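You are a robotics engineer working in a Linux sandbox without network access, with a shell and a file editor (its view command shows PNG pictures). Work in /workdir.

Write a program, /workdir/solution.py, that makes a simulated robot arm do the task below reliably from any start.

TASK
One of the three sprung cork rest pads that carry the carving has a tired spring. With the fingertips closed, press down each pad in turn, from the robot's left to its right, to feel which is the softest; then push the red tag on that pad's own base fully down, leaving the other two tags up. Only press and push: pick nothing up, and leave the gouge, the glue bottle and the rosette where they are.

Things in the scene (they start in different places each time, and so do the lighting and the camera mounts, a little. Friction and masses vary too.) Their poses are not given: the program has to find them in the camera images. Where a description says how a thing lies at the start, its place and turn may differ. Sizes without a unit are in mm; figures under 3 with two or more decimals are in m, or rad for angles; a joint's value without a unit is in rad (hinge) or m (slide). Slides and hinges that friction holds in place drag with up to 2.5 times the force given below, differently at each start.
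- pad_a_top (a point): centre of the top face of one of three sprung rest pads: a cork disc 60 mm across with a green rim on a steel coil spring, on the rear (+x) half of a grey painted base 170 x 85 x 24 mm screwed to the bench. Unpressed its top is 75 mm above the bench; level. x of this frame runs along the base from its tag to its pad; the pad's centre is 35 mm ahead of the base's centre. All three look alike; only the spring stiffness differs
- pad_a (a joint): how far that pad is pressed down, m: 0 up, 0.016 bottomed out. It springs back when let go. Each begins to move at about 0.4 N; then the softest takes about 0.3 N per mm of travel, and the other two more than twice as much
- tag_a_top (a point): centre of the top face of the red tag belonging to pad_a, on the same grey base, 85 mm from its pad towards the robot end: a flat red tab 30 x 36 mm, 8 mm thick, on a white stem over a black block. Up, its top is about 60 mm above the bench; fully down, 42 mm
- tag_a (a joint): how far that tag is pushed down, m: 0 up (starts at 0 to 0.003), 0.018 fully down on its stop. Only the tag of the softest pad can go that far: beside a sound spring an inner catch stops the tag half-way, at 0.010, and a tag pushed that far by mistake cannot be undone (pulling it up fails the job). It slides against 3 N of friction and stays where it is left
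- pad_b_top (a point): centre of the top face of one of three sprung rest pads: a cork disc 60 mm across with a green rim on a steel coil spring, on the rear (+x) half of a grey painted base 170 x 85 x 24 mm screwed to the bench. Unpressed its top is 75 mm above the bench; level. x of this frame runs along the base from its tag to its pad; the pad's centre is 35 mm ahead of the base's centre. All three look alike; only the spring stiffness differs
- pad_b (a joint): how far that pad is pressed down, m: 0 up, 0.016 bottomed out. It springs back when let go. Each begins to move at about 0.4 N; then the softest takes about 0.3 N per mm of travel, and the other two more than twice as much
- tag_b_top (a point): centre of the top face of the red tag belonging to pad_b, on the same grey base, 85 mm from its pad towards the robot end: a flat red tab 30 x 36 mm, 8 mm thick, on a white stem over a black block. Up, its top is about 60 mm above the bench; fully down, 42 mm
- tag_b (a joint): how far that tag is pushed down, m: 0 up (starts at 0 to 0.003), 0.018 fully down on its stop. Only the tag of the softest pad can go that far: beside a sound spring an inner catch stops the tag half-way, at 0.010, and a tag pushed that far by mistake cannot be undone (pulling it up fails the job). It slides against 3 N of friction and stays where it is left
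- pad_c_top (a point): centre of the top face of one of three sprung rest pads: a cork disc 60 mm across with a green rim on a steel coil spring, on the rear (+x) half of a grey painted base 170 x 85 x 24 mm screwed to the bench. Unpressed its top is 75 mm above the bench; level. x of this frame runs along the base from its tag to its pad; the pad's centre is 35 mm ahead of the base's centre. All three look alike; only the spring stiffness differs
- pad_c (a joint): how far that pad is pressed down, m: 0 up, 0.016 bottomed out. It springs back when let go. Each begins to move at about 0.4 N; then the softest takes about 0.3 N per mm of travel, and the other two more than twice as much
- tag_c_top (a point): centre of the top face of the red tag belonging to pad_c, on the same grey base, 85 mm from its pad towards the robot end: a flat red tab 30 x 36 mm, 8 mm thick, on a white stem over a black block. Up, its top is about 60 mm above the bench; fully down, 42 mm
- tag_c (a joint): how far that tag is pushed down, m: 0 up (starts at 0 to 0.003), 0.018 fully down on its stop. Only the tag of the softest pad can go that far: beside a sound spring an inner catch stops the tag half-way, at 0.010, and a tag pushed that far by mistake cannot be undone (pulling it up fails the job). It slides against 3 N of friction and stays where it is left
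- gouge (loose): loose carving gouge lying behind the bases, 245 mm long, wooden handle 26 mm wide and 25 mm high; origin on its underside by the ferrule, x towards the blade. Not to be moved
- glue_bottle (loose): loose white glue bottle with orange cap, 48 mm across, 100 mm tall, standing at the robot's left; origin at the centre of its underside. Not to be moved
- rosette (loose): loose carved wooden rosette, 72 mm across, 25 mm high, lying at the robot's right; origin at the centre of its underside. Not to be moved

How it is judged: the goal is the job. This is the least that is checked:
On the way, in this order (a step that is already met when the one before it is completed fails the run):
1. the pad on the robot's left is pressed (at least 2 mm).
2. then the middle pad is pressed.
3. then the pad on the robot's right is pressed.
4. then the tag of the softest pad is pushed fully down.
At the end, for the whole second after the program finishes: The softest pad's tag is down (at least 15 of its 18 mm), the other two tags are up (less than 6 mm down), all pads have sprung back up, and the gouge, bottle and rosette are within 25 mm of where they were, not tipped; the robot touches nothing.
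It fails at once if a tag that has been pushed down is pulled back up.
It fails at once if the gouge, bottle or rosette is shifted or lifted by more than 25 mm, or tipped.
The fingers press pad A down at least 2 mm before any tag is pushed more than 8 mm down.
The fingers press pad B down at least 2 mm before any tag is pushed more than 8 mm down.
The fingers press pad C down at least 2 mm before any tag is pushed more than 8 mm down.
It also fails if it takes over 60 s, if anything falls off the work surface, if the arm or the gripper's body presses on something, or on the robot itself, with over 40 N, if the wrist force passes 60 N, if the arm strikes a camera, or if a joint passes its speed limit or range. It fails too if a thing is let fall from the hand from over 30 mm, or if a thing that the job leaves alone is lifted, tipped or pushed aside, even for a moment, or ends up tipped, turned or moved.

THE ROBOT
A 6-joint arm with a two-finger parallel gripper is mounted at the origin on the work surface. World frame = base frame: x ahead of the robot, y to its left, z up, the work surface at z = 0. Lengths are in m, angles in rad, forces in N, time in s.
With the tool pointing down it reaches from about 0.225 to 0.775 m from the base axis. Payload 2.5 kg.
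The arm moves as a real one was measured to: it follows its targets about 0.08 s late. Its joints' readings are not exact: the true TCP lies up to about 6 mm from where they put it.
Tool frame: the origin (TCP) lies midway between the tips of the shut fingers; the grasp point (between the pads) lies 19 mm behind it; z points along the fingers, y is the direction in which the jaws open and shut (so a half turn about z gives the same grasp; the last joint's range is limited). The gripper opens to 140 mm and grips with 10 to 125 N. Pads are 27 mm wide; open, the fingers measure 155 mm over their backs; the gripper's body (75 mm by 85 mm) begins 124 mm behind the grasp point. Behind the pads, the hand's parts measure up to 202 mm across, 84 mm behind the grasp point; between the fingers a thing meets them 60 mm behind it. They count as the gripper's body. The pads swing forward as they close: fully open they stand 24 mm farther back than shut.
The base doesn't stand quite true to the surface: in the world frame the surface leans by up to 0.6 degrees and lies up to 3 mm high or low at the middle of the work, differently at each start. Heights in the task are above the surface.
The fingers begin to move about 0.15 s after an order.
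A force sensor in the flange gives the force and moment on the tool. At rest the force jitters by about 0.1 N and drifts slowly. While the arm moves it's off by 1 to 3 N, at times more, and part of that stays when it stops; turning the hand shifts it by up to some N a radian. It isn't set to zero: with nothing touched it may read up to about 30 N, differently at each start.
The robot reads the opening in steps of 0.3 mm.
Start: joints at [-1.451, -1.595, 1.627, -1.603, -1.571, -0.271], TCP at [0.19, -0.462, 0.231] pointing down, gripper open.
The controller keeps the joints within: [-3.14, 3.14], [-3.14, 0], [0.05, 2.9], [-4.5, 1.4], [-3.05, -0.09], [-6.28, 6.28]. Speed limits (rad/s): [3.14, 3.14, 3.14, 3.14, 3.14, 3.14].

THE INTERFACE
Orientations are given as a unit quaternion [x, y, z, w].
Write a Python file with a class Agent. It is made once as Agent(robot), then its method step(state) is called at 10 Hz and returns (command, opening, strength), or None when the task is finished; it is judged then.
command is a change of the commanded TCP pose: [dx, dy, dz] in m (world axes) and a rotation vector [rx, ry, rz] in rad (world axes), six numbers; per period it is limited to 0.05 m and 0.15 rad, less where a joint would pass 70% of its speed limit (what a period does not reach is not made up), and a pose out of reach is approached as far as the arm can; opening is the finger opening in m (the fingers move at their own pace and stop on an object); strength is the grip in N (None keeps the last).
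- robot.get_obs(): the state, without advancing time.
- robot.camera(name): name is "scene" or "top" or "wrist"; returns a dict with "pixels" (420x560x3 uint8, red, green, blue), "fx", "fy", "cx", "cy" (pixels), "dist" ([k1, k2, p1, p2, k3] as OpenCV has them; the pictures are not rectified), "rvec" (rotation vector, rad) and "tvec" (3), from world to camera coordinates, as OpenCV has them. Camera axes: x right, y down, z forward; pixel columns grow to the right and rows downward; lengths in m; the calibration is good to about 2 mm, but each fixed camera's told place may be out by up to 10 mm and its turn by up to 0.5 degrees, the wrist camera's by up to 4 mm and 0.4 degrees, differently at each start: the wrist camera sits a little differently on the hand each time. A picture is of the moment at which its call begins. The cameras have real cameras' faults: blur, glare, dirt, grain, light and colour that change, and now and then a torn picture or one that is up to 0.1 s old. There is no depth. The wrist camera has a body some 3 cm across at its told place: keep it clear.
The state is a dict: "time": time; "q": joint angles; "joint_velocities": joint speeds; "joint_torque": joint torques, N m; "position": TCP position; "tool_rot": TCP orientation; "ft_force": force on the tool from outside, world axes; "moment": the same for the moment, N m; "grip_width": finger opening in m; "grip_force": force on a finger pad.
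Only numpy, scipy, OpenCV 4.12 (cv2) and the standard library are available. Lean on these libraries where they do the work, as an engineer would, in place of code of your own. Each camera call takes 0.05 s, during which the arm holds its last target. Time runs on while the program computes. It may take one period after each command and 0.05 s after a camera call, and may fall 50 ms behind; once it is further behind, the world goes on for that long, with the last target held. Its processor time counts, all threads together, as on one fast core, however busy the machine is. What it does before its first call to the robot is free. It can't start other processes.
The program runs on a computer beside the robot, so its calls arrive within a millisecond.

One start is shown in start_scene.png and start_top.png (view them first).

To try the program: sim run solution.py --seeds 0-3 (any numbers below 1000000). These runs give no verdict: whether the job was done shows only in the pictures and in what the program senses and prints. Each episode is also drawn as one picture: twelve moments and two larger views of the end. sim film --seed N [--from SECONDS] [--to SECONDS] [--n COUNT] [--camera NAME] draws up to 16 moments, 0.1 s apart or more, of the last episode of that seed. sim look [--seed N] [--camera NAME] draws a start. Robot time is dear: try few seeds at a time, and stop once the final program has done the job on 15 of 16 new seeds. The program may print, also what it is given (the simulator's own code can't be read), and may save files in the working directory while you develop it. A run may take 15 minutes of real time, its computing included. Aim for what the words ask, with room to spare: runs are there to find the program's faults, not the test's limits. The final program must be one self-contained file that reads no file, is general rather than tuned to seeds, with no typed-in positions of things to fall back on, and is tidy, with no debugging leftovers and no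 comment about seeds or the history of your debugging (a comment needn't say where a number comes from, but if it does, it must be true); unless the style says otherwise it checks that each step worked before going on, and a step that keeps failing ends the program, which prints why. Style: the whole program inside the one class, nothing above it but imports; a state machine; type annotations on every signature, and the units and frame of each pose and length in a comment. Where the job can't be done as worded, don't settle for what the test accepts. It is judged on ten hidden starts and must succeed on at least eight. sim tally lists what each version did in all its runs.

View /workdir/start_scene.png

View /workdir/start_top.png

```bash
cd /workdir; ls -la; sim --help; sim run --help; sim look --help; sim film --help
```

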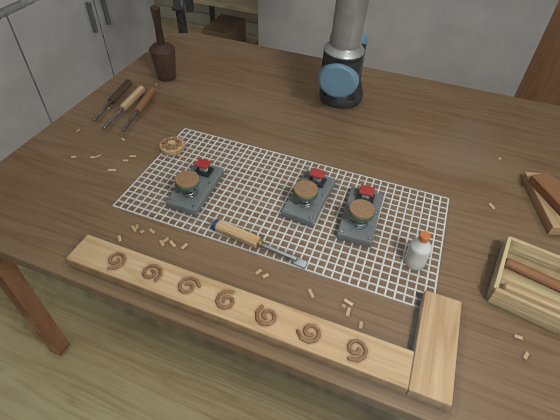

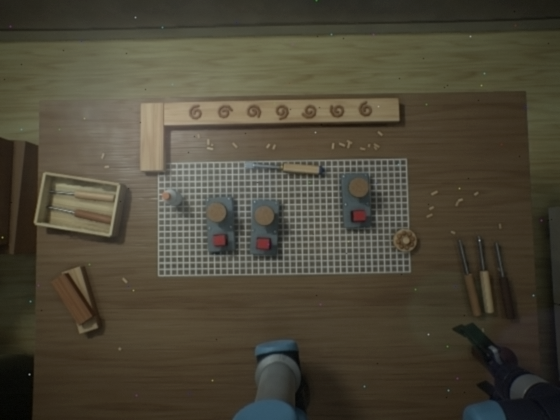

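```text
total 616
drwxr-xr-x  3 agent agent   4096 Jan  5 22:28 .
drwxr-xr-x 23 root  root    4096 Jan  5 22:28 ..
drwxr-xr-x  2 agent agent   4096 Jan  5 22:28 pics
-rw-r--r--  1 agent agent 360360 Jan  1  1970 start_scene.png
-rw-r--r--  1 agent agent 256067 Jan  1  1970 start_top.png
usage: sim [-h] {run,look,film,tally} ...

positional arguments:
  {run,look,film,tally}

options:
  -h, --help            show this help message and exit
usage: sim run [-h] [--seeds SEEDS] [--film] program

positional arguments:
  program

options:
  -h, --help     show this help message and exit
  --seeds SEEDS
  --film
usage: sim look [-h] [--seed SEED] [--camera CAMERA]

options:
  -h, --help       show this help message and exit
  --seed SEED
  --camera CAMERA
usage: sim film [-h] [--seed SEED] [--from START] [--to STOP] [--n N]
                [--camera CAMERA]

options:
  -h, --help       show this help message and exit
  --seed SEED
  --from START
  --to STOP
  --n N
  --camera CAMERA
```

```bash
cd /workdir; for s in 1 2 3 4 5 6; do sim look --seed $s --camera top; done; sim look --seed 1 --camera wrist; ls pics
```

```text
picture: /workdir/pics/look_1.png
picture: /workdir/pics/look_2.png
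picture: /workdir/pics/look_3.png
picture: /workdir/pics/look_4.png
picture: /workdir/pics/look_5.png
picture: /workdir/pics/look_6.png
picture: /workdir/pics/look_7.png
look_1.png
look_2.png
look_3.png
look_4.png
look_5.png
look_6.png
look_7.png
```

```bash
cd /workdir; python3 -c "
import cv2,numpy as np
I=[cv2.imread(f'pics/look_{i}.png') for i in range(1,8)]
print([i.shape for i in I])
cv2.imwrite('m.png',np.vstack([np.hstack(I[:3]),np.hstack(I[3:6])]))"
```

View /workdir/m.png

View /workdir/pics/look_7.png

```text
[(420, 560, 3), (420, 560, 3), (420, 560, 3), (420, 560, 3), (420, 560, 3), (420, 560, 3), (420, 560, 3)]
```

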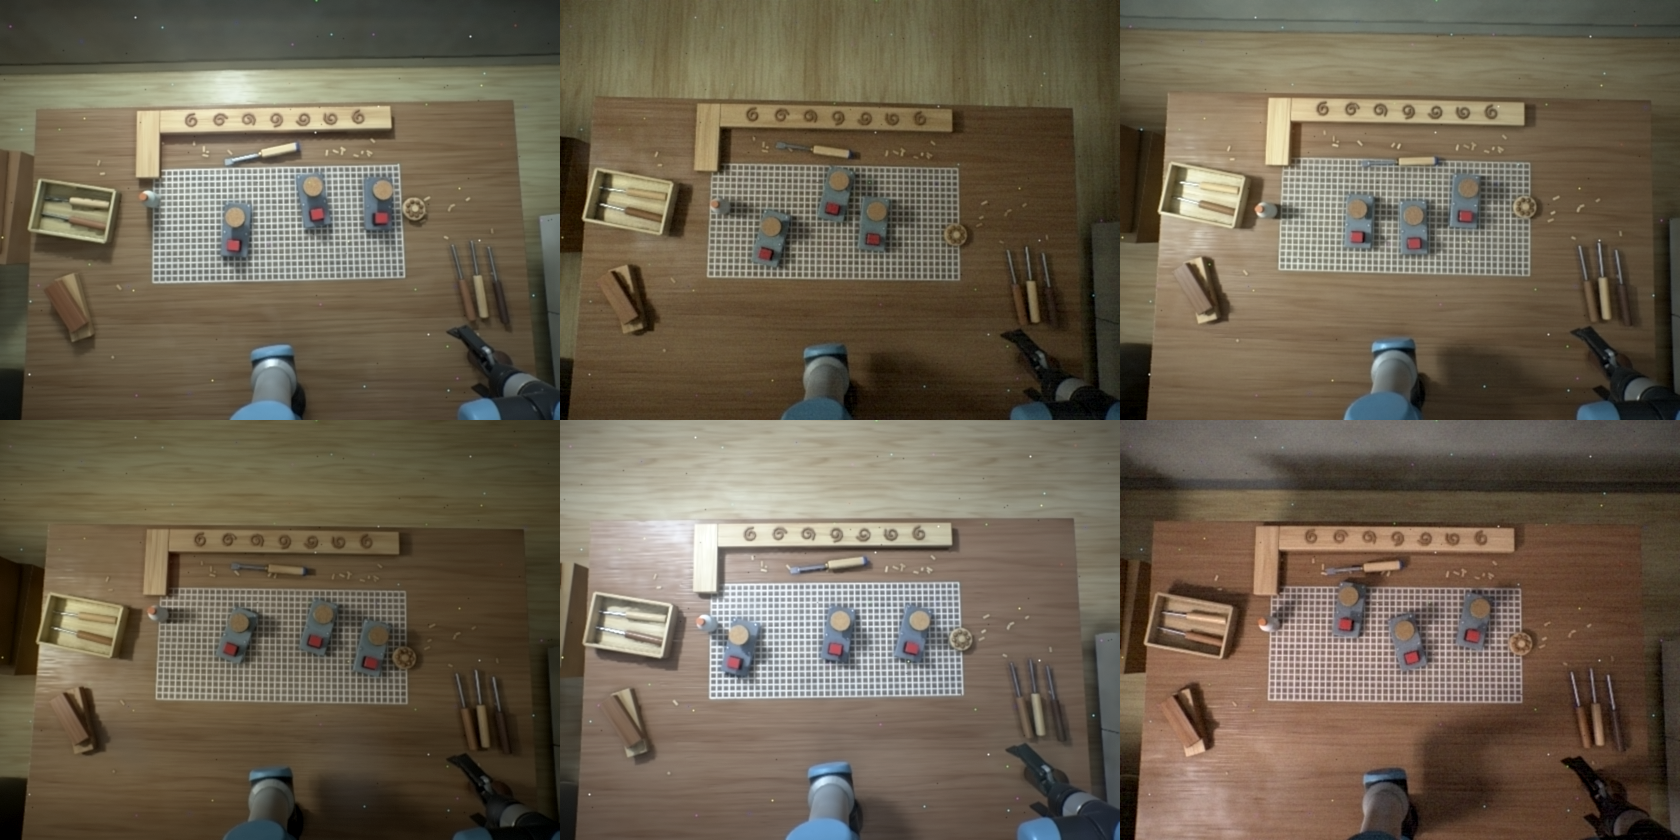

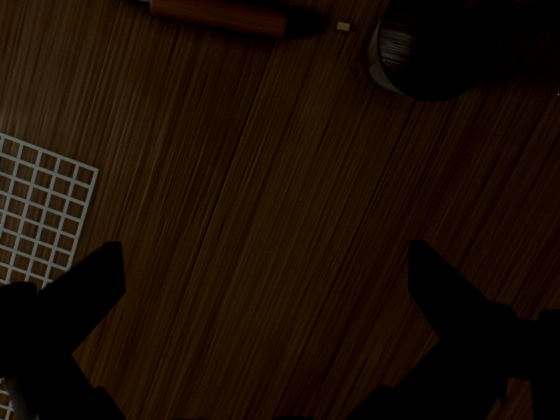

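```bash
cd /workdir; mkdir -p data; cat > probe0.py <<'E'
import numpy as np, cv2, pickle
from scipy.spatial.transform import Rotation as R
class Agent:
    def __init__(s,robot): s.r=robot
    def step(s,st):
        np.set_printoptions(precision=4,suppress=True)
        print(st)
        Rt=R.from_quat(st['tool_rot']).as_matrix(); print(Rt)
        for n in ['top','scene','wrist']:
            c=s.r.camera(n); Rc=cv2.Rodrigues(np.array(c['rvec'],float))[0]; p=-Rc.T@np.array(c['tvec'])
            print(n,{k:v for k,v in c.items() if k!='pixels'},p,'\n',Rc.T)
            pickle.dump(c,open(f'data/p0_{n}.pkl','wb'))
        print(Rt.T@(p-st['position']),Rt.T@Rc.T)
E
sim run probe0.py --seeds 1
```

```text
seed 1: ran (1.45 s)
  peaks (forces smoothed over 0.04 s; joint_speed as a share of its limit): {'wrist_N': 0.03, 'joint_speed': 0.0}
  printed:
    {'time': 0.0, 'q': array([-1.4513, -1.5945,  1.6272, -1.6035, -1.5708, -0.2713]), 'joint_velocities': array([-0.0003,  0.0003, -0.0007, -0.0002,  0.0013,  0.0008]), 'joint_torque': array([  0.2325, -22.512 , -23.6534,  -2.6597,   0.0524,   0.0432]), 'position': array([ 0.1905, -0.4623,  0.2312]), 'tool_rot': array([ 0.8309, -0.5564, -0.    ,  0.    ]), 'ft_force': array([  2.4164, -16.351 ,  -7.2943]), 'moment': array([0.039 , 0.0004, 0.0196]), 'grip_force': 0.0, 'grip_width': 0.140112}
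    [[ 0.3809 -0.9246 -0.    ]
     [-0.9246 -0.3809 -0.    ]
     [ 0.      0.     -1.    ]]
    top {'fx': 384.58, 'fy': 384.58, 'cx': 279.5, 'cy': 209.5, 'dist': array([-0.05,  0.06,  0.  ,  0.  ,  0.  ]), 'rvec': array([ 2.1547, -2.1993,  0.0892]), 'tvec': array([0.0162, 0.5813, 1.1858])} [0.4794 0.0024 1.2307] 
     [[-0.0203 -0.9962  0.0843]
     [-0.9998  0.0206  0.0016]
     [-0.0033 -0.0843 -0.9964]]
    scene {'fx': 428.39124999999996, 'fy': 428.39124999999996, 'cx': 276.79625000000004, 'cy': 189.97875, 'dist': array([0., 0., 0., 0., 0.]), 'rvec': array([ 1.4835,  2.069 , -0.8487]), 'tvec': array([ 0.1751, -0.345 ,  1.4608])} [1.2686 0.232  0.7876] 
     [[-0.3173  0.6686 -0.6725]
     [ 0.9483  0.2306 -0.2181]
     [ 0.0093 -0.707  -0.7072]]
    wrist {'fx': 427.9858333333334, 'fy': 427.9858333333334, 'cx': 285.6775, 'cy': 206.665, 'dist': array([0., 0., 0., 0., 0.]), 'rvec': array([-0.5979,  3.0206,  0.338 ]), 'tvec': array([-0.0086,  0.4579,  0.5716])} [ 0.2107 -0.5329  0.4562] 
     [[-0.9246 -0.3715 -0.0849]
     [-0.381   0.9017  0.2042]
     [ 0.0007  0.2211 -0.9752]]
    [ 0.0729  0.0082 -0.225 ] [[ 0.0001 -0.9752 -0.2211]
     [ 1.     -0.      0.0007]
     [-0.0007 -0.2211  0.9752]]
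1 run
```

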